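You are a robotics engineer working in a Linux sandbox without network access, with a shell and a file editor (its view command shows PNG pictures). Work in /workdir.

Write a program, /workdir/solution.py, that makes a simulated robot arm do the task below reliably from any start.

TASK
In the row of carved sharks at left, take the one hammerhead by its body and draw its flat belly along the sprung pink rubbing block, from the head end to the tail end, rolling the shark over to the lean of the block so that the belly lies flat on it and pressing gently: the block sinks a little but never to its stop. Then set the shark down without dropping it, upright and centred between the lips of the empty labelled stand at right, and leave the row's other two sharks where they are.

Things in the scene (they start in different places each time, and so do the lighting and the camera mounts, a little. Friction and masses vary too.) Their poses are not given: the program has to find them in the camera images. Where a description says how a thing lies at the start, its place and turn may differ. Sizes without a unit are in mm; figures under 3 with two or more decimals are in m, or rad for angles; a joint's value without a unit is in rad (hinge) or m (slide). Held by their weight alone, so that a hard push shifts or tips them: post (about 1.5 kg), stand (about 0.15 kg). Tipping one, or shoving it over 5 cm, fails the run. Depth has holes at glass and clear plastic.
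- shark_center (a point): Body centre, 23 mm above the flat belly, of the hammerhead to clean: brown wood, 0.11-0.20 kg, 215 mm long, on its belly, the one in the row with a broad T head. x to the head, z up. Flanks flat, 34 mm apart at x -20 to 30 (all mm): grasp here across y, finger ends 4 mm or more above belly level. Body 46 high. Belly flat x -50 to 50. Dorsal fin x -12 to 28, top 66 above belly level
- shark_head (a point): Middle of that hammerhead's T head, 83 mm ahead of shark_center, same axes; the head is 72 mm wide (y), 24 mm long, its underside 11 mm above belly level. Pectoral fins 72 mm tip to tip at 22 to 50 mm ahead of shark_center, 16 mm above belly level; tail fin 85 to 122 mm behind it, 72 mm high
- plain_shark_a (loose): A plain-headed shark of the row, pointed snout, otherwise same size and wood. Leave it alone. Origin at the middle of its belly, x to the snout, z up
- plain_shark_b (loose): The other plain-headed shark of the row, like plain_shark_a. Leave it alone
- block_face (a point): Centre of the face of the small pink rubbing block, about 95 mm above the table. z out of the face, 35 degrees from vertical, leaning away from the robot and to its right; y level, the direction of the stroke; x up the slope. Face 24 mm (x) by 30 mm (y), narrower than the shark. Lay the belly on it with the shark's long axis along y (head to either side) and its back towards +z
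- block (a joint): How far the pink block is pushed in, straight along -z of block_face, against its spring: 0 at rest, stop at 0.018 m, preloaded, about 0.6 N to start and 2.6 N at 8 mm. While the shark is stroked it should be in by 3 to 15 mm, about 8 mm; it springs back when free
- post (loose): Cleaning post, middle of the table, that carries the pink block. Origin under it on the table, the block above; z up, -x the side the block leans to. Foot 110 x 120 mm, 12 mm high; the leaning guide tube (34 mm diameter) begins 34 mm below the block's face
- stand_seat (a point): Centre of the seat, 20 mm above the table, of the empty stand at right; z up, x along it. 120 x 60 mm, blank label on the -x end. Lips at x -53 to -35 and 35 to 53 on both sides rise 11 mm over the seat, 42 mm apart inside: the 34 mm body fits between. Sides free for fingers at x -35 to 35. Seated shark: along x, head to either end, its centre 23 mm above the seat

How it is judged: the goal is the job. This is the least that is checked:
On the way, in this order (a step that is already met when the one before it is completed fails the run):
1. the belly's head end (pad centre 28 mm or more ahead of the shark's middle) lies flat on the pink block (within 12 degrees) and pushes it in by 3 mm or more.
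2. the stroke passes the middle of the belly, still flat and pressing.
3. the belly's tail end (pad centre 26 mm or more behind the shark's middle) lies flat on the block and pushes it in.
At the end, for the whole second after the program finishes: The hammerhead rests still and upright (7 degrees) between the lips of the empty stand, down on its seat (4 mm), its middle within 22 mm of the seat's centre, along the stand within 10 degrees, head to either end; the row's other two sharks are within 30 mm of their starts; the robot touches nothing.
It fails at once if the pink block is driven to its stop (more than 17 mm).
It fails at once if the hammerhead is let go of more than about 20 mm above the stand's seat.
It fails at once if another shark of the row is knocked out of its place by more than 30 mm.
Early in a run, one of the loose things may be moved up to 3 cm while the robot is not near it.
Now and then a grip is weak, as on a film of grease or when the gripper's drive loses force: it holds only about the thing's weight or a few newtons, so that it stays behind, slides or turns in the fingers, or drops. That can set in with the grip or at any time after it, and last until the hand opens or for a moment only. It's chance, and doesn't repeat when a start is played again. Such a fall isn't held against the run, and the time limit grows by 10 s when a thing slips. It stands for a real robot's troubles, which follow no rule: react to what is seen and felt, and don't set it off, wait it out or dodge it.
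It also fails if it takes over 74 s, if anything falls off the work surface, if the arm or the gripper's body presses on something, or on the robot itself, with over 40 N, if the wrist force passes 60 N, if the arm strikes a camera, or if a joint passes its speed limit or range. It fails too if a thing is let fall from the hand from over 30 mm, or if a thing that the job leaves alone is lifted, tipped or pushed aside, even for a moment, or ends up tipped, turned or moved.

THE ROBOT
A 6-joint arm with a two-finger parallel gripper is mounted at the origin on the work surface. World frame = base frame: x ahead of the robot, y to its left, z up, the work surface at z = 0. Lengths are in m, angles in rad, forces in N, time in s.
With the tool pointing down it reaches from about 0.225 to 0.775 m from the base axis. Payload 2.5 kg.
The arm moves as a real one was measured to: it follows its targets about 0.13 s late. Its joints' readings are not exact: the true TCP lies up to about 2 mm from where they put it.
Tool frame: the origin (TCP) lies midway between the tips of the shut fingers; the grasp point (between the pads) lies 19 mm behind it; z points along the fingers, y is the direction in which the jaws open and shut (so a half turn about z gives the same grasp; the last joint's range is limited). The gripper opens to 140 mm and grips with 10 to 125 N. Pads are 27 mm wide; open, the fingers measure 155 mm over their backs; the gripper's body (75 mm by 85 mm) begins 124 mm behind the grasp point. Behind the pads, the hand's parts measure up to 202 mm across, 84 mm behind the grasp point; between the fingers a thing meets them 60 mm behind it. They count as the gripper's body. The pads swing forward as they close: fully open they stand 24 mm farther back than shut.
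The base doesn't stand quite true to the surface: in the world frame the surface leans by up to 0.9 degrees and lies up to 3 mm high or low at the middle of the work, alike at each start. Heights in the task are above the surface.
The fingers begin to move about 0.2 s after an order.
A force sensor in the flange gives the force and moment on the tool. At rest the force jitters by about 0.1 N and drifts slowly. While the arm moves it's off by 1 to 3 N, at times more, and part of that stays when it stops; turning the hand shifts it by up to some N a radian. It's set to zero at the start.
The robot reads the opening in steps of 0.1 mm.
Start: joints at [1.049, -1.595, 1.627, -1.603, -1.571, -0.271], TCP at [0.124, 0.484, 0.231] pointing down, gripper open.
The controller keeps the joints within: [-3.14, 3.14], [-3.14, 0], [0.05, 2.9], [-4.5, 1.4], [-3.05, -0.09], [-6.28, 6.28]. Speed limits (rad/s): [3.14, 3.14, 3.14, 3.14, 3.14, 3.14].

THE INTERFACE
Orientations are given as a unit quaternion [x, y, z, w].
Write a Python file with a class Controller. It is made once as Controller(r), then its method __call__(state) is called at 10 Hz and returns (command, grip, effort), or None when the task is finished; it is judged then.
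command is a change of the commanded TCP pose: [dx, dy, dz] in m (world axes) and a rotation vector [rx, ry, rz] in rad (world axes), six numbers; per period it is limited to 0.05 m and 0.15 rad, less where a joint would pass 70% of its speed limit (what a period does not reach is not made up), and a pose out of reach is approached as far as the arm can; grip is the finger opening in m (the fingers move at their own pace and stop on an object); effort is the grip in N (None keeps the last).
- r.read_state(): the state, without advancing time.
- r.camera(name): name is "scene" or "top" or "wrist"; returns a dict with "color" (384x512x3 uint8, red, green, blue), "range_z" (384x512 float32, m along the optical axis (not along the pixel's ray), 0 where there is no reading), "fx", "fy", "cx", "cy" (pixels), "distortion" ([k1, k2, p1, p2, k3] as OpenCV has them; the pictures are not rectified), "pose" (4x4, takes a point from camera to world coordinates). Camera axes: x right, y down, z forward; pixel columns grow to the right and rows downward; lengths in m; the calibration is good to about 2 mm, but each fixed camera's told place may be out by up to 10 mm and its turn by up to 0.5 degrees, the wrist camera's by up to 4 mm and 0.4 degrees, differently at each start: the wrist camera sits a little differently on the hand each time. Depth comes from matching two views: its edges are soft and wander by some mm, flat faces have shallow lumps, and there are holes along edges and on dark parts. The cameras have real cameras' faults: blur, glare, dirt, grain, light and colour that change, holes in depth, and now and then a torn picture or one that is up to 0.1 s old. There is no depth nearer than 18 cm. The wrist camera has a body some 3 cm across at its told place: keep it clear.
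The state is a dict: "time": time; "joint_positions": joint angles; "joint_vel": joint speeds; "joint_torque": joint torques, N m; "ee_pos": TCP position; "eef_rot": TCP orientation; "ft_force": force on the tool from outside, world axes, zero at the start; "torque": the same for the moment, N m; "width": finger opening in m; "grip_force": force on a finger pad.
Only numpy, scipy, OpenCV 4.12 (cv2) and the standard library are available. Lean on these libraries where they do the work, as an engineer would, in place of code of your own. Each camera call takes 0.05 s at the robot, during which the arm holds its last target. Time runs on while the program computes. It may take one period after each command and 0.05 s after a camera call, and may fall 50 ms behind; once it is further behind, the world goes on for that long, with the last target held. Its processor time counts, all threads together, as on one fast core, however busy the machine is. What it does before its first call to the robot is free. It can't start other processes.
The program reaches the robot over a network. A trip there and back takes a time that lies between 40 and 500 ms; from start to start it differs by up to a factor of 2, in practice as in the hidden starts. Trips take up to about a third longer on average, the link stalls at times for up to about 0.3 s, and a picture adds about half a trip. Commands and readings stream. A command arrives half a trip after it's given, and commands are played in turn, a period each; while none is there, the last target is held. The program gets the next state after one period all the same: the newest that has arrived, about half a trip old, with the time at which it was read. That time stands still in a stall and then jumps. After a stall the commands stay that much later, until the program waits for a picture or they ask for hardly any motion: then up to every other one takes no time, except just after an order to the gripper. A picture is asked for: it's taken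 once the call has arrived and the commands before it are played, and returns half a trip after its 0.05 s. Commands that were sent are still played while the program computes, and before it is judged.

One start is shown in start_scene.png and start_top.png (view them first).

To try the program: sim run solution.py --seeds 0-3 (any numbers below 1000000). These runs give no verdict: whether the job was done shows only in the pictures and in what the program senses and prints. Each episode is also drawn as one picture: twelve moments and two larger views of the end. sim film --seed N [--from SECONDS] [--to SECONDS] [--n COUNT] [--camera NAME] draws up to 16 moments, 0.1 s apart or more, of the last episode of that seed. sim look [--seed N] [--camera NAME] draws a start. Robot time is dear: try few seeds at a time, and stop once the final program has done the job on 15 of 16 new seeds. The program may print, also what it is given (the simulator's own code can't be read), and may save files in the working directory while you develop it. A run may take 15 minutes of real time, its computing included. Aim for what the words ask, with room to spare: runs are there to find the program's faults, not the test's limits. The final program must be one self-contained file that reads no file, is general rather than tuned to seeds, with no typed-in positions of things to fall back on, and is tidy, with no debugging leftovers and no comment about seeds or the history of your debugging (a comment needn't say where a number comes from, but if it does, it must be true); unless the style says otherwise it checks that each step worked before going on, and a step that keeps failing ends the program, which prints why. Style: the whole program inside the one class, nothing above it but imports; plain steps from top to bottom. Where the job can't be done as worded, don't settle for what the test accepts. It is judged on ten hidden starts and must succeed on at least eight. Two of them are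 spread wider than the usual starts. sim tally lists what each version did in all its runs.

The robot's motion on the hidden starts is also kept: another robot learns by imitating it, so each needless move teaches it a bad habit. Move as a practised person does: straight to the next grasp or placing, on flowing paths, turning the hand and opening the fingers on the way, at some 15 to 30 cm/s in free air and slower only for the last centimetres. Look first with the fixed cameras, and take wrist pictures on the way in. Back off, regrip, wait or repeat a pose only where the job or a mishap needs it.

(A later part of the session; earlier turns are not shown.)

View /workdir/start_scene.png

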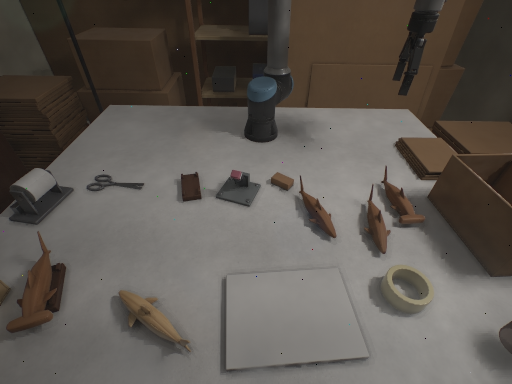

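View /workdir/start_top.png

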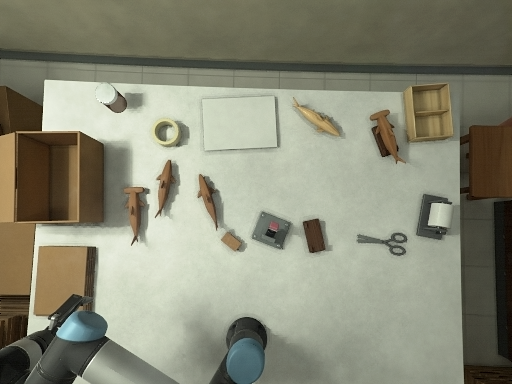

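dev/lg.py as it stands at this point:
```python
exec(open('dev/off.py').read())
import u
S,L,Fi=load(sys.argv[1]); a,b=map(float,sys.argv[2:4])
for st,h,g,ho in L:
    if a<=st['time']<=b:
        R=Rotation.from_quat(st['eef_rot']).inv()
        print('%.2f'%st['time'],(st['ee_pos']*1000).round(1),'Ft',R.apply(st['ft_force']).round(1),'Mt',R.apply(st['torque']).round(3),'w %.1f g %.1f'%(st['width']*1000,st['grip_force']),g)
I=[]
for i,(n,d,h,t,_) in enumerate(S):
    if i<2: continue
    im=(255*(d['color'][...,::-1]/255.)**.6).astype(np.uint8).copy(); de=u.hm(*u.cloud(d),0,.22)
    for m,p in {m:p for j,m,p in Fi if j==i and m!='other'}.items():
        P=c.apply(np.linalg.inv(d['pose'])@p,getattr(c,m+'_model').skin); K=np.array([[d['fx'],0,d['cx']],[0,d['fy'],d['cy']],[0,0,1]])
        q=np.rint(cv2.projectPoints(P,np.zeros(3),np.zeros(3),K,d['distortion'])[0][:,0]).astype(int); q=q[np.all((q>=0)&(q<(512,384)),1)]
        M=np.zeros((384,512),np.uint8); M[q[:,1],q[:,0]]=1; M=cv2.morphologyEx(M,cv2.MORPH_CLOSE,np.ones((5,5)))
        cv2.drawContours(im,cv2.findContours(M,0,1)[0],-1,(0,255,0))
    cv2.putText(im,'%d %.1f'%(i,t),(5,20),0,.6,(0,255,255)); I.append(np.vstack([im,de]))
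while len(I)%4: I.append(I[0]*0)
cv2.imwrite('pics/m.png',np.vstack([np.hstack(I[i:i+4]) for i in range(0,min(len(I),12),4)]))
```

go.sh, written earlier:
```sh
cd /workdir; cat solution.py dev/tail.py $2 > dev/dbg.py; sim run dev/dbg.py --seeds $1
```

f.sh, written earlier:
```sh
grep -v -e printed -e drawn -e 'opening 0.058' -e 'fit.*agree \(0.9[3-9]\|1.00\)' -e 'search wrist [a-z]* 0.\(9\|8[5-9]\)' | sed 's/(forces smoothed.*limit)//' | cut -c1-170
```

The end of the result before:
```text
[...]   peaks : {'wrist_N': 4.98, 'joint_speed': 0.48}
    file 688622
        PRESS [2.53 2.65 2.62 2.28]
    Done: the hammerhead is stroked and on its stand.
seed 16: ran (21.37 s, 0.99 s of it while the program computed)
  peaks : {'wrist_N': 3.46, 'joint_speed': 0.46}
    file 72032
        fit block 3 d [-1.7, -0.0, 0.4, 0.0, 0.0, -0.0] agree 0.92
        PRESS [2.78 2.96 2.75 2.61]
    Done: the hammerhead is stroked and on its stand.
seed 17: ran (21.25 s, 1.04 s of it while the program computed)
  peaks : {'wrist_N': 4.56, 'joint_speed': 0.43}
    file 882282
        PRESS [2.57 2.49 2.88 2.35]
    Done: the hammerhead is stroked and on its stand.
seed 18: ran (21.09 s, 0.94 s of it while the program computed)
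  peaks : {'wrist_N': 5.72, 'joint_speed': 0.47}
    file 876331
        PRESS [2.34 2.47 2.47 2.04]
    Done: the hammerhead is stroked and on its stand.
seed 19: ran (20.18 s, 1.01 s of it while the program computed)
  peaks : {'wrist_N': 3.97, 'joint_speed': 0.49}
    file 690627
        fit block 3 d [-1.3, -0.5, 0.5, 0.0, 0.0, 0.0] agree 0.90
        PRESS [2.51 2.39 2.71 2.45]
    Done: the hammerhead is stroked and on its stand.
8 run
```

```bash
cd /workdir; cat > dev/drop.py <<'E'

_B2=Controller
class Controller(_B2):
    n=0
    def __call__(s,st):
        c=super().__call__(st)
        if c and s.n<4 and (s.n or (s.holding and s.hand[2,2]>-0.87)):
            s.n+=1; return c[0],0.05,c[2]
        return c
E
sh dev/go.sh 8 dev/drop.py | sh dev/f.sh
```

```text
seed 8: ran (40.12 s, 10.82 s of it while the program computed)
  peaks : {'wrist_N': 44.93, 'joint_speed': 0.39}
    file 989464
    At 8.9 s: the shark slipped out of the fingers.
    9.6 search top shark 0.32 [349.5, -222.3, 2.4, -0.4, -0.1, 30.0]
        fit shark 6 d [19.6, 4.6, -9.8, -1.3, -28.5, -6.2] agree 0.41
    9.6 search top shark 0.47 [464.5, -227.3, 23.0, 0.1, 0.4, 150.0]
        fit shark 6 d [19.1, -17.6, -21.3, -17.7, -26.7, 7.4] agree 0.66
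    9.6 search top shark 0.54 [404.3, -147.0, 47.0, 119.9, 0.0, 50.0]
        fit shark 6 d [5.6, 15.5, -5.8, 7.6, 2.6, 0.9] agree 0.54
    9.6 search top shark 0.53 [414.3, -137.0, 46.9, -119.9, -0.0, -130.0]
        fit shark 6 d [2.8, -6.3, -6.7, 10.2, -2.7, 0.1] agree 0.49
    9.6 search top shark 0.39 [379.4, -182.2, 10.6, 33.9, -0.0, 40.0]
        fit shark 6 d [17.4, -5.9, 10.2, -27.4, -12.9, 7.8] agree 0.48
    9.6 search top shark 0.43 [429.4, -167.2, 10.8, -34.8, 0.0, 50.0]
        fit shark 6 d [0.9, -10.2, 12.1, -6.1, 0.5, 2.2] agree 0.46
    9.6 search scene shark 0.34 [439.5, -162.3, -4.0, -0.9, 0.1, 50.0]
        fit shark 6 d [3.3, 14.5, 16.3, 26.5, 1.1, 0.9] agree 0.48
    9.6 search scene shark 0.36 [444.5, -167.3, 16.1, -0.9, 0.1, 50.0]
        fit shark 6 d [6.5, 4.3, 10.4, -7.6, 0.4, -6.1] agree 0.48
    9.6 search scene shark 0.49 [424.0, -136.8, 40.2, 119.4, 0.1, 50.0]
        fit shark 6 d [-3.6, 13.8, -1.7, 8.1, 1.3, 1.2] agree 0.32
    9.6 search scene shark 0.52 [454.0, -166.8, 40.8, -121.2, 0.1, 50.0]
        fit shark 6 d [1.2, -6.4, -2.3, 13.5, 2.1, -4.8] agree 0.46
    9.6 search scene shark 0.47 [424.4, -152.2, 4.0, 33.5, -0.0, 40.0]
        fit shark 6 d [5.4, 6.7, 9.0, -2.0, 3.6, 8.5] agree 0.47
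    9.6 search scene shark 0.49 [449.4, -162.2, 4.3, -35.3, 0.1, 50.0]
        fit shark 6 d [-1.9, -8.7, 14.5, -0.6, 1.8, 1.3] agree 0.34
    13.8 search wrist shark 0.05 [466.8, -182.6, 3.7, 0.4, 0.8, -178.7]
        fit shark 4 d [2.2, 2.2, 12.5, 0.0, 0.0, 2.9] agree 0.12
        fit shark 6 d [0.5, -15.7, 20.6, -32.7, 4.8, 0.1] agree 0.15
    13.8 search wrist shark 0.14 [381.8, -197.6, 2.7, -0.7, -0.4, 40.0]
        fit shark 6 d [15.7, -0.8, 10.8, 0.7, -9.5, -6.3] agree 0.17
    13.8 search wrist shark 0.31 [426.8, -157.6, 23.0, -0.7, -0.4, 40.0]
        fit shark 6 d [1.1, -19.2, 24.5, -44.5, -23.9, 3.5] agree 0.80
    13.8 search wrist shark 0.49 [411.2, -142.3, 47.4, 119.5, -0.2, 50.0]
        fit shark 6 d [1.6, 9.6, -6.2, 0.4, 1.9, -2.8] agree 0.28
    13.8 search wrist shark 0.50 [421.2, -127.3, 47.5, -119.5, 0.1, -120.0]
        fit shark 6 d [4.3, -8.4, -4.5, 1.1, 5.8, -0.8] agree 0.33
    13.8 search wrist shark 0.40 [381.7, -182.5, 10.9, 33.6, -0.4, 40.0]
        fit shark 6 d [13.8, 1.4, 6.6, -11.6, -18.6, 0.3] agree 0.34
    13.8 search wrist shark 0.43 [426.7, -132.5, 11.2, -33.6, 0.1, -120.0]
        fit shark 6 d [-4.4, -4.2, 10.0, 9.5, -0.4, -1.2] agree 0.24
    15.0 search wrist shark 0.06 [451.8, -242.6, 3.8, -0.2, 0.8, 145.3]
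        fit shark 4 d [5.1, -1.1, 9.1, 0.0, 0.0, 0.7] agree 0.07
        fit shark 6 d [5.7, -11.1, 3.0, -9.6, -5.0, 3.4] agree 0.08
    15.0 search wrist shark 0.14 [381.8, -197.6, 2.6, -0.7, -0.4, 40.0]
        fit shark 6 d [16.6, -0.5, 10.3, 1.9, -10.4, -7.9] agree 0.19
    15.0 search wrist shark 0.31 [421.8, -162.6, 23.0, -0.7, -0.4, 40.0]
    15.0 search wrist shark 0.50 [406.2, -147.3, 47.4, 119.5, -0.2, 50.0]
        fit shark 6 d [6.3, 8.5, -5.8, -2.7, 2.1, -3.0] agree 0.29
    15.0 search wrist shark 0.50 [421.2, -127.3, 47.4, -119.5, 0.2, -130.0]
        fit shark 6 d [2.9, -8.4, -2.4, 9.3, 1.7, -3.6] agree 0.35
    15.0 search wrist shark 0.40 [381.7, -182.5, 10.8, 33.6, -0.4, 40.0]
        fit shark 6 d [12.2, 6.0, 5.9, -3.2, -20.7, 0.1] agree 0.35
    15.0 search wrist shark 0.44 [426.7, -132.5, 11.1, -33.5, 0.1, -120.0]
        fit shark 6 d [-4.1, -4.4, 10.3, 9.7, -0.6, -1.5] agree 0.25
    At 20.2 s: the hand ran into something.
    22.4 search top shark 0.25 [447.3, -134.7, 2.6, 0.5, -0.1, -120.0]
        fit shark 6 d [-2.6, -6.0, 15.3, -11.1, -1.9, 0.2] agree 0.44
    22.4 search top shark 0.54 [427.3, -164.7, 22.7, -0.5, -0.0, 40.0]
        fit shark 6 d [2.9, 3.1, 12.3, 7.4, 0.4, -0.1] agree 0.69
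    22.4 search top shark 0.56 [422.0, -154.4, 47.3, 119.9, 0.2, 70.0]
        fit shark 6 d [-0.4, 1.3, -10.8, -9.0, -10.0, 0.0] agree 0.57
    22.4 search top shark 0.54 [432.0, -129.4, 47.2, -119.9, -0.1, -120.0]
        fit shark 6 d [3.3, -10.6, -6.2, -3.5, 1.1, -0.8] agree 0.54
    22.4 search top shark 0.44 [422.2, -149.6, 10.9, 33.9, -0.0, 40.0]
        fit shark 6 d [-5.0, 7.6, 13.4, -3.8, 3.5, 3.0] agree 0.51
    22.4 search top shark 0.45 [437.2, -129.6, 10.8, -33.9, -0.1, -120.0]
        fit shark 6 d [-2.5, -8.9, 9.6, -1.4, -1.9, -0.5] agree 0.43
    22.4 search scene shark 0.29 [442.3, -169.7, -3.9, -0.9, 0.1, 50.0]
        fit shark 6 d [9.1, 0.4, 10.8, 11.5, 3.7, -3.8] agree 0.26
    22.4 search scene shark 0.37 [442.3, -169.7, 16.1, -0.9, 0.1, 50.0]
        fit shark 6 d [6.7, -1.0, 8.3, -4.8, -1.2, -2.4] agree 0.53
    22.4 search scene shark 0.51 [381.8, -184.1, 40.3, 119.4, -0.2, 30.0]
        fit shark 6 d [10.0, 3.3, -6.4, -5.5, -0.4, 5.9] agree 0.31
    22.4 search scene shark 0.53 [401.8, -219.1, 40.9, -121.2, -0.2, 30.0]
        fit shark 6 d [1.6, -1.6, 2.8, 8.8, 6.7, -8.0] agree 0.43
    22.4 search scene shark 0.47 [382.2, -194.6, 4.0, 33.5, -0.2, 30.0]
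        fit shark 6 d [18.7, -2.5, 1.9, -6.8, -7.0, 0.8] agree 0.19
    22.4 search scene shark 0.48 [397.2, -214.6, 4.4, -35.3, -0.2, 30.0]
        fit shark 6 d [7.7, -3.3, 1.4, 4.0, -8.1, -9.4] agree 0.19
    25.4 search wrist shark -0.01 [392.4, -205.3, 3.6, -0.9, 0.2, 51.9]
        fit shark 4 d [5.7, -2.0, 14.0, 0.0, 0.0, -3.4] agree 0.28
        fit shark 6 d [13.0, -5.1, 5.5, -10.9, -3.0, -13.2] agree 0.28
    25.4 search wrist shark 0.06 [452.4, -230.3, 4.6, 0.2, 0.9, 140.0]
        fit shark 6 d [14.5, -4.3, -0.1, -0.5, -17.0, 6.0] agree 0.08
    25.4 search wrist shark 0.38 [452.4, -120.3, 23.1, 0.9, -0.2, -130.0]
        fit shark 6 d [-2.7, 1.9, 14.7, 0.2, 0.2, -4.8] agree 0.34
    25.4 search wrist shark 0.53 [462.0, -139.7, 48.1, 121.2, -0.4, -120.0]
        fit shark 6 d [-10.5, 13.0, -4.3, 13.3, 5.0, -1.0] agree 0.28
    25.4 search wrist shark 0.53 [422.0, -129.7, 47.6, -119.5, -0.4, -120.0]
        fit shark 6 d [3.6, -10.8, -3.8, 2.4, 5.2, -2.1] agree 0.38
    25.4 search wrist shark 0.40 [507.4, -85.2, 11.5, 34.8, -0.8, -80.0]
        fit shark 6 d [-6.9, -2.4, 8.8, -10.2, 10.4, -0.5] agree 0.10
    25.4 search wrist shark 0.44 [427.4, -135.2, 11.3, -33.5, -0.4, -120.0]
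        fit shark 6 d [1.9, -17.6, 14.0, -31.8, -2.5, -1.2] agree 0.18
    26.5 search wrist shark -0.02 [392.4, -205.3, 3.6, -0.9, 0.2, 51.9]
        fit shark 4 d [6.1, -0.9, 15.1, 0.0, 0.0, -2.5] agree 0.26
        fit shark 6 d [18.2, 19.4, 7.2, 34.0, -30.7, -0.8] agree 0.78
    26.5 search wrist shark 0.06 [362.4, -135.3, 2.4, -0.1, -0.9, -50.0]
        fit shark 6 d [0.0, -1.6, 14.4, 3.9, 0.8, 2.7] agree 0.05
    26.5 search wrist shark 0.38 [467.4, -140.3, 23.5, 0.9, 0.1, -150.0]
        fit shark 6 d [-0.8, 5.8, 12.5, -1.2, 0.0, 1.4] agree 0.39
    26.5 search wrist shark 0.52 [462.0, -139.7, 48.1, 121.2, -0.4, -120.0]
        fit shark 6 d [-11.0, 11.6, -4.4, 7.2, 4.5, -0.7] agree 0.28
    26.5 search wrist shark 0.52 [417.0, -139.7, 47.7, -119.5, -0.4, -120.0]
        fit shark 6 d [-6.9, -11.0, -3.3, 2.9, 7.3, -1.4] agree 0.33
    26.5 search wrist shark 0.39 [507.4, -85.2, 11.5, 34.8, -0.8, -80.0]
        fit shark 6 d [-7.9, -3.5, 9.3, -11.0, 9.7, 2.6] agree 0.07
    26.5 search wrist shark 0.43 [422.4, -145.2, 11.4, -33.5, -0.4, -120.0]
        fit shark 6 d [-5.6, -18.4, 13.4, -26.2, -1.6, -3.2] agree 0.21
    At 26.5 s: the wrist camera does not show the hammerhead.
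    27.4 search top shark 0.24 [427.4, -160.3, 2.7, -0.5, -0.1, 40.0]
        fit shark 6 d [5.1, -0.0, 13.1, -5.3, -10.5, 1.0] agree 0.72
    27.4 search top shark 0.54 [427.4, -160.3, 22.7, -0.5, -0.1, 40.0]
        fit shark 6 d [0.5, -4.5, 11.0, -3.8, -1.0, 2.9] agree 0.81
    27.4 search top shark 0.59 [417.2, -145.1, 47.2, 119.9, 0.1, 60.0]
        fit shark 6 d [-6.0, 5.2, -6.3, -8.7, -3.4, -5.1] agree 0.63
    27.4 search top shark 0.54 [422.2, -135.1, 47.2, -119.9, -0.1, -120.0]
        fit shark 6 d [-9.0, -14.8, -3.5, -5.0, 5.6, -3.6] agree 0.68
    27.4 search top shark 0.47 [422.4, -150.3, 10.9, 33.9, 0.0, 50.0]
        fit shark 6 d [-3.3, 10.9, 13.1, 2.0, 3.1, 4.2] agree 0.59
    27.4 search top shark 0.46 [442.4, -170.3, 11.1, -34.9, 0.0, 50.0]
        fit shark 6 d [-4.0, -6.2, 11.4, 4.9, -2.0, 2.5] agree 0.72
    27.4 search scene shark 0.39 [442.4, -170.3, -3.9, -0.9, 0.1, 50.0]
        fit shark 6 d [8.4, -2.5, 8.5, 10.0, 2.5, -6.0] agree 0.19
    27.4 search scene shark 0.42 [442.4, -170.3, 16.1, -0.9, 0.1, 50.0]
        fit shark 6 d [10.0, -0.7, 10.6, -7.3, 1.6, -0.5] agree 0.41
    27.4 search scene shark 0.56 [377.0, -184.8, 40.2, 119.4, -0.2, 30.0]
        fit shark 6 d [11.6, 2.4, -4.8, -5.6, -0.7, 8.8] agree 0.23
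    27.4 search scene shark 0.59 [402.0, -214.8, 40.8, -121.2, -0.2, 30.0]
        fit shark 6 d [12.5, -1.1, -2.8, 9.4, 2.5, -4.5] agree 0.30
    27.4 search scene shark 0.53 [377.3, -195.2, 3.9, 33.5, -0.2, 30.0]
        fit shark 6 d [31.2, -7.9, 3.0, -12.6, -9.0, 1.1] agree 0.11
    27.4 search scene shark 0.53 [452.3, -170.2, 4.4, -35.3, 0.1, 50.0]
        fit shark 6 d [-2.9, -7.5, 13.1, 5.1, -0.1, -0.5] agree 0.37
    29.7 search wrist shark 0.03 [390.6, -203.4, 3.5, -0.9, 0.2, 48.9]
        fit shark 4 d [5.7, -4.9, 11.8, 0.0, 0.0, -2.7] agree 0.32
        fit shark 6 d [12.8, -3.9, 4.1, -7.9, -5.5, -12.5] agree 0.29
    29.7 search wrist shark 0.06 [455.6, -223.4, 4.4, 0.4, 0.9, 150.0]
        fit shark 6 d [3.4, -6.4, 8.7, -4.6, -5.0, 4.1] agree 0.06
    29.7 search wrist shark 0.38 [425.6, -158.4, 23.3, -0.9, 0.0, 40.0]
        fit shark 6 d [11.8, -19.7, 21.1, -28.2, -12.8, 2.1] agree 0.60
    29.7 search wrist shark 0.52 [460.2, -142.8, 48.1, 121.2, -0.4, -120.0]
        fit shark 6 d [-8.7, 15.2, -5.2, 9.0, 2.8, 2.5] agree 0.29
    29.7 search wrist shark 0.51 [425.2, -127.8, 47.6, -119.5, -0.4, -120.0]
        fit shark 6 d [5.3, -10.2, -3.8, 3.5, 4.7, -2.1] agree 0.32
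    29.7 search wrist shark 0.40 [510.5, -88.3, 11.5, 34.8, -0.8, -80.0]
        fit shark 6 d [-8.4, -2.5, 9.2, -10.4, 10.2, -2.0] agree 0.10
    29.7 search wrist shark 0.44 [425.5, -138.3, 11.3, -33.5, -0.4, -120.0]
        fit shark 6 d [0.2, -19.4, 14.8, -33.9, -2.6, -1.4] agree 0.25
    30.9 search wrist shark 0.02 [390.6, -203.4, 3.5, -0.9, 0.2, 48.9]
        fit shark 4 d [3.4, -4.1, 12.0, 0.0, 0.0, 0.3] agree 0.24
        fit shark 6 d [18.1, 1.4, 4.9, 1.1, -6.6, -20.3] agree 0.32
    30.9 search wrist shark 0.06 [450.6, -238.4, 4.6, 0.2, 0.9, 140.0]
        fit shark 6 d [11.8, -12.4, 4.1, 4.6, -9.5, 11.4] agree 0.06
    30.9 search wrist shark 0.37 [425.6, -158.4, 23.3, -0.9, 0.0, 40.0]
        fit shark 6 d [12.6, -21.0, 24.7, -32.4, -16.4, 2.3] agree 0.60
    30.9 search wrist shark 0.53 [460.2, -142.8, 48.1, 121.2, -0.4, -120.0]
        fit shark 6 d [-9.6, 15.7, -5.4, 12.8, 3.4, 1.8] agree 0.30
    30.9 search wrist shark 0.52 [420.2, -132.8, 47.6, -119.5, -0.4, -120.0]
        fit shark 6 d [0.6, -11.5, -3.4, 1.9, 5.8, -2.4] agree 0.35
    30.9 search wrist shark 0.40 [510.5, -88.3, 11.5, 34.8, -0.8, -80.0]
        fit shark 6 d [-4.8, 0.1, 10.3, -11.8, 11.3, -7.0] agree 0.12
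    30.9 search wrist shark 0.46 [425.5, -138.3, 11.3, -33.5, -0.4, -120.0]
        fit shark 6 d [0.1, -19.2, 15.0, -34.0, -2.9, -1.0] agree 0.22
    At 30.9 s: the wrist camera does not show the hammerhead.
    31.7 search top shark 0.23 [460.6, -113.4, 2.4, 0.4, -0.1, -120.0]
        fit shark 6 d [-6.7, -2.3, 11.9, -3.5, -3.9, -4.7] agree 0.29
    31.7 search top shark 0.53 [430.6, -163.4, 22.6, -0.4, -0.0, 40.0]
        fit shark 6 d [-1.1, -3.6, 14.1, -10.3, 0.0, 2.4] agree 0.71
    31.7 search top shark 0.61 [415.4, -148.1, 47.1, 119.9, 0.1, 60.0]
        fit shark 6 d [-2.6, 5.2, -5.0, -10.4, -3.3, -4.1] agree 0.65
    31.7 search top shark 0.59 [420.4, -138.1, 47.1, -119.9, -0.1, -120.0]
        fit shark 6 d [-8.7, -11.0, -3.3, 2.0, 3.4, -1.8] agree 0.53
    31.7 search top shark 0.47 [420.6, -153.3, 10.7, 34.0, 0.1, 60.0]
        fit shark 6 d [1.5, 11.5, 12.7, 3.2, 0.9, -0.7] agree 0.50
    31.7 search top shark 0.52 [430.6, -138.3, 10.7, -34.0, -0.1, -120.0]
        fit shark 6 d [-4.5, -14.2, 12.5, -18.2, -3.2, -1.3] agree 0.47
    31.7 search scene shark 0.31 [445.6, -168.4, -3.9, -0.9, 0.1, 50.0]
        fit shark 6 d [8.9, -1.7, 10.9, 10.0, 2.5, -5.4] agree 0.17
    31.7 search scene shark 0.36 [445.6, -168.4, 16.1, -0.9, 0.1, 50.0]
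        fit shark 6 d [5.9, -0.5, 9.6, -7.8, 0.4, -2.2] agree 0.45
    31.7 search scene shark 0.49 [385.1, -177.8, 40.3, 119.4, -0.2, 30.0]
        fit shark 6 d [8.1, 8.7, -3.1, -1.1, 1.2, 5.6] agree 0.33
    31.7 search scene shark 0.51 [405.1, -212.8, 40.9, -121.2, -0.2, 30.0]
        fit shark 6 d [2.9, -5.0, -3.1, 5.8, 3.2, -5.3] agree 0.38
    31.7 search scene shark 0.47 [385.5, -188.3, 4.0, 33.5, -0.2, 30.0]
        fit shark 6 d [20.1, -5.9, 5.5, -8.6, -7.4, -0.8] agree 0.15
    31.7 search scene shark 0.46 [450.5, -173.3, 4.5, -35.3, 0.1, 50.0]
        fit shark 6 d [7.5, -9.1, 12.8, 5.0, 0.6, 0.8] agree 0.30
    33.3 search wrist shark 0.06 [387.0, -206.7, 3.5, -0.9, 0.2, 48.4]
        fit shark 4 d [7.5, -5.8, 10.2, 0.0, 0.0, -1.5] agree 0.30
        fit shark 6 d [18.0, 2.4, 5.1, 1.0, -7.4, -15.4] agree 0.29
    33.3 search wrist shark 0.10 [452.0, -171.7, 3.7, 0.8, 0.4, -170.0]
        fit shark 6 d [14.4, 9.3, 8.2, 1.5, 1.8, 13.3] agree 0.15
    33.3 search wrist shark 0.35 [452.0, -121.7, 23.1, 0.9, -0.2, -130.0]
        fit shark 6 d [-2.3, 0.8, 14.3, -0.3, -0.3, -4.9] agree 0.33
    33.3 search wrist shark 0.51 [406.6, -151.2, 47.7, 119.5, 0.4, 60.0]
        fit shark 6 d [6.7, 11.6, -3.6, -9.9, -1.6, 3.3] agree 0.51
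    33.3 search wrist shark 0.52 [421.6, -131.2, 47.6, -119.5, -0.4, -120.0]
        fit shark 6 d [3.0, -10.0, -3.7, 3.8, 4.8, -1.8] agree 0.35
    33.3 search wrist shark 0.42 [511.9, -86.6, 11.5, 34.8, -0.8, -80.0]
        fit shark 6 d [-4.5, -1.0, 9.8, -10.8, 10.2, -4.7] agree 0.10
    33.3 search wrist shark 0.45 [426.9, -136.6, 11.3, -33.5, -0.4, -120.0]
        fit shark 6 d [-3.3, -1.6, 12.1, 4.7, -0.9, -0.7] agree 0.33
    34.4 search wrist shark -0.00 [387.0, -206.7, 3.6, -0.9, 0.2, 48.4]
        fit shark 4 d [7.4, -4.5, 11.5, 0.0, 0.0, 1.3] agree 0.26
        fit shark 6 d [18.4, -2.3, 3.4, -2.4, -7.5, -19.0] agree 0.37
    34.4 search wrist shark 0.06 [452.0, -231.7, 4.5, 0.2, 0.9, 140.0]
        fit shark 6 d [6.7, -10.5, 8.2, 1.7, -4.6, 12.9] agree 0.05
    34.4 search wrist shark 0.36 [452.0, -121.7, 23.1, 0.9, -0.2, -130.0]
        fit shark 6 d [-3.1, 0.3, 14.7, -1.2, -0.3, -4.9] agree 0.34
    34.4 search wrist shark 0.51 [461.6, -141.2, 48.1, 121.2, -0.4, -120.0]
        fit shark 6 d [-10.6, 13.9, -5.1, 15.3, 4.7, -0.9] agree 0.28
    34.4 search wrist shark 0.52 [426.6, -126.2, 47.6, -119.5, -0.4, -120.0]
        fit shark 6 d [6.0, -11.4, -4.0, 1.3, 4.5, -1.9] agree 0.31
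    34.4 search wrist shark 0.40 [511.9, -86.6, 11.5, 34.8, -0.8, -80.0]
        fit shark 6 d [-3.6, -3.4, 5.9, -9.6, 3.5, -0.2] agree 0.02
    34.4 search wrist shark 0.43 [426.9, -136.6, 11.3, -33.5, -0.4, -120.0]
        fit shark 6 d [0.4, -9.6, 12.0, -11.1, -1.4, -1.2] agree 0.31
    At 34.4 s: the wrist camera does not show the hammerhead.
    35.3 search top shark 0.32 [462.0, -111.7, 2.5, 0.5, -0.1, -120.0]
        fit shark 6 d [-8.2, -2.9, 11.0, -4.3, -0.9, -0.2] agree 0.33
    35.3 search top shark 0.51 [427.0, -166.7, 22.6, -0.5, -0.1, 40.0]
        fit shark 6 d [4.0, -0.2, 9.9, -1.4, -0.9, 2.3] agree 0.80
    35.3 search top shark 0.65 [416.7, -151.5, 47.1, 119.8, 0.1, 60.0]
        fit shark 6 d [-1.9, 14.6, -7.5, 7.5, -0.3, -0.0] agree 0.61
    35.3 search top shark 0.58 [451.7, -166.5, 47.4, -120.8, 0.1, 60.0]
        fit shark 6 d [-3.5, -9.5, -4.1, -0.3, -1.0, 2.2] agree 0.36
    35.3 search top shark 0.51 [422.0, -151.7, 10.7, 33.9, 0.0, 50.0]
        fit shark 6 d [-3.9, 9.9, 15.0, 1.5, 4.8, 0.1] agree 0.67
    35.3 search top shark 0.49 [447.0, -111.7, 10.6, -33.9, -0.1, -120.0]
        fit shark 6 d [-5.2, -6.2, 8.6, 1.9, -1.8, -0.1] agree 0.33
    35.3 search scene shark 0.28 [477.0, -141.7, -4.0, 0.9, 0.2, -150.0]
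        fit shark 6 d [-6.9, -3.8, 12.2, -11.5, -7.2, -0.3] agree 0.17
    35.3 search scene shark 0.34 [442.0, -171.7, 16.0, -0.9, 0.1, 50.0]
        fit shark 6 d [12.5, -1.5, 6.9, -8.5, -1.4, -2.1] agree 0.38
    35.3 search scene shark 0.52 [376.5, -186.2, 40.1, 119.4, -0.2, 30.0]
        fit shark 6 d [10.0, 0.2, -2.2, -1.7, 1.7, 10.0] agree 0.27
    35.3 search scene shark 0.54 [391.5, -221.2, 40.7, -121.2, -0.2, 30.0]
        fit shark 6 d [3.6, 2.4, 3.4, 11.0, 9.5, -5.1] agree 0.41
    35.3 search scene shark 0.50 [381.9, -191.6, 3.8, 33.5, -0.2, 30.0]
        fit shark 6 d [31.7, -15.6, 5.3, -25.4, -8.2, 2.9] agree 0.11
    35.3 search scene shark 0.50 [451.9, -171.6, 4.4, -35.3, 0.1, 50.0]
        fit shark 6 d [-1.1, -7.3, 11.7, 5.3, -0.8, -3.6] agree 0.38
    36.9 search wrist shark 0.07 [390.1, -204.3, 3.6, -0.9, 0.2, 48.3]
        fit shark 4 d [7.9, -4.0, 10.1, 0.0, 0.0, -3.5] agree 0.29
        fit shark 6 d [17.3, 0.9, 6.3, -0.8, -6.9, -18.3] agree 0.26
    36.9 search wrist shark 0.11 [455.1, -169.3, 3.8, 0.8, 0.4, -170.0]
        fit shark 6 d [13.2, 13.8, 9.3, 7.2, 1.9, 14.7] agree 0.13
    36.9 search wrist shark 0.37 [430.1, -169.3, 23.5, -0.9, 0.2, 50.0]
        fit shark 6 d [8.7, -8.5, 16.6, -18.2, -15.7, -8.7] agree 0.60
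    36.9 search wrist shark 0.52 [454.7, -148.7, 48.2, 121.2, -0.3, -120.0]
        fit shark 6 d [-1.4, 15.7, -5.9, 2.7, -1.5, 4.9] agree 0.34
    36.9 search wrist shark 0.53 [414.7, -138.7, 47.6, -119.5, -0.3, -120.0]
        fit shark 6 d [-5.9, -11.3, -1.7, 4.0, 6.5, -2.1] agree 0.35
    36.9 search wrist shark 0.40 [510.1, -89.2, 11.6, 34.8, -0.8, -80.0]
        fit shark 6 d [-6.8, -4.3, 7.4, -12.5, 4.1, 3.0] agree 0.04
    36.9 search wrist shark 0.47 [425.1, -139.2, 11.3, -33.5, -0.3, -120.0]
        fit shark 6 d [-0.6, -16.6, 13.1, -26.1, -1.7, -1.8] agree 0.15
    38.0 search wrist shark -0.00 [390.1, -204.3, 3.5, -0.9, 0.2, 48.3]
        fit shark 4 d [5.9, -4.3, 11.8, 0.0, 0.0, -2.7] agree 0.26
        fit shark 6 d [9.3, -4.0, 5.0, -9.8, -4.4, -10.7] agree 0.28
    38.0 search wrist shark 0.11 [455.1, -169.3, 3.7, 0.8, 0.4, -170.0]
        fit shark 6 d [18.1, 15.6, 9.0, 12.7, 1.3, 13.1] agree 0.07
    38.0 search wrist shark 0.40 [425.1, -159.3, 23.3, -0.9, 0.0, 40.0]
        fit shark 6 d [11.4, -20.7, 21.8, -30.7, -15.1, 2.4] agree 0.63
    38.0 search wrist shark 0.53 [459.7, -143.7, 48.1, 121.2, -0.3, -120.0]
        fit shark 6 d [-9.3, 15.6, -5.3, 13.7, 3.6, 1.5] agree 0.29
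    38.0 search wrist shark 0.53 [424.7, -128.7, 47.6, -119.5, -0.3, -120.0]
        fit shark 6 d [3.7, -10.6, -4.3, 2.7, 5.2, -2.2] agree 0.33
    38.0 search wrist shark 0.39 [510.1, -84.2, 11.5, 34.8, -0.8, -80.0]
        fit shark 6 d [-2.9, -0.8, 8.7, -10.2, 9.6, -6.6] agree 0.12
    38.0 search wrist shark 0.46 [425.1, -139.2, 11.3, -33.5, -0.3, -120.0]
        fit shark 6 d [-0.7, -19.4, 14.9, -33.7, -3.0, -1.4] agree 0.23
    At 38.0 s: the wrist camera does not show the hammerhead.
    Giving up: 6 tries failed for the reasons above.
1 run
```

```bash
cd /workdir; cp data/run_989464.pkl data/drop1.pkl; python3 dev/lg.py 989464 0 0; cp $(ls -t pics/film_*_8.png | head -1) pics/w.png
```

View /workdir/pics/w.png

```text
0.00 [124.1 484.4 231.2] Ft [0. 0. 0.] Mt [ 0.001 -0.006 -0.001] w 140.1 g 0.0 0.058
```

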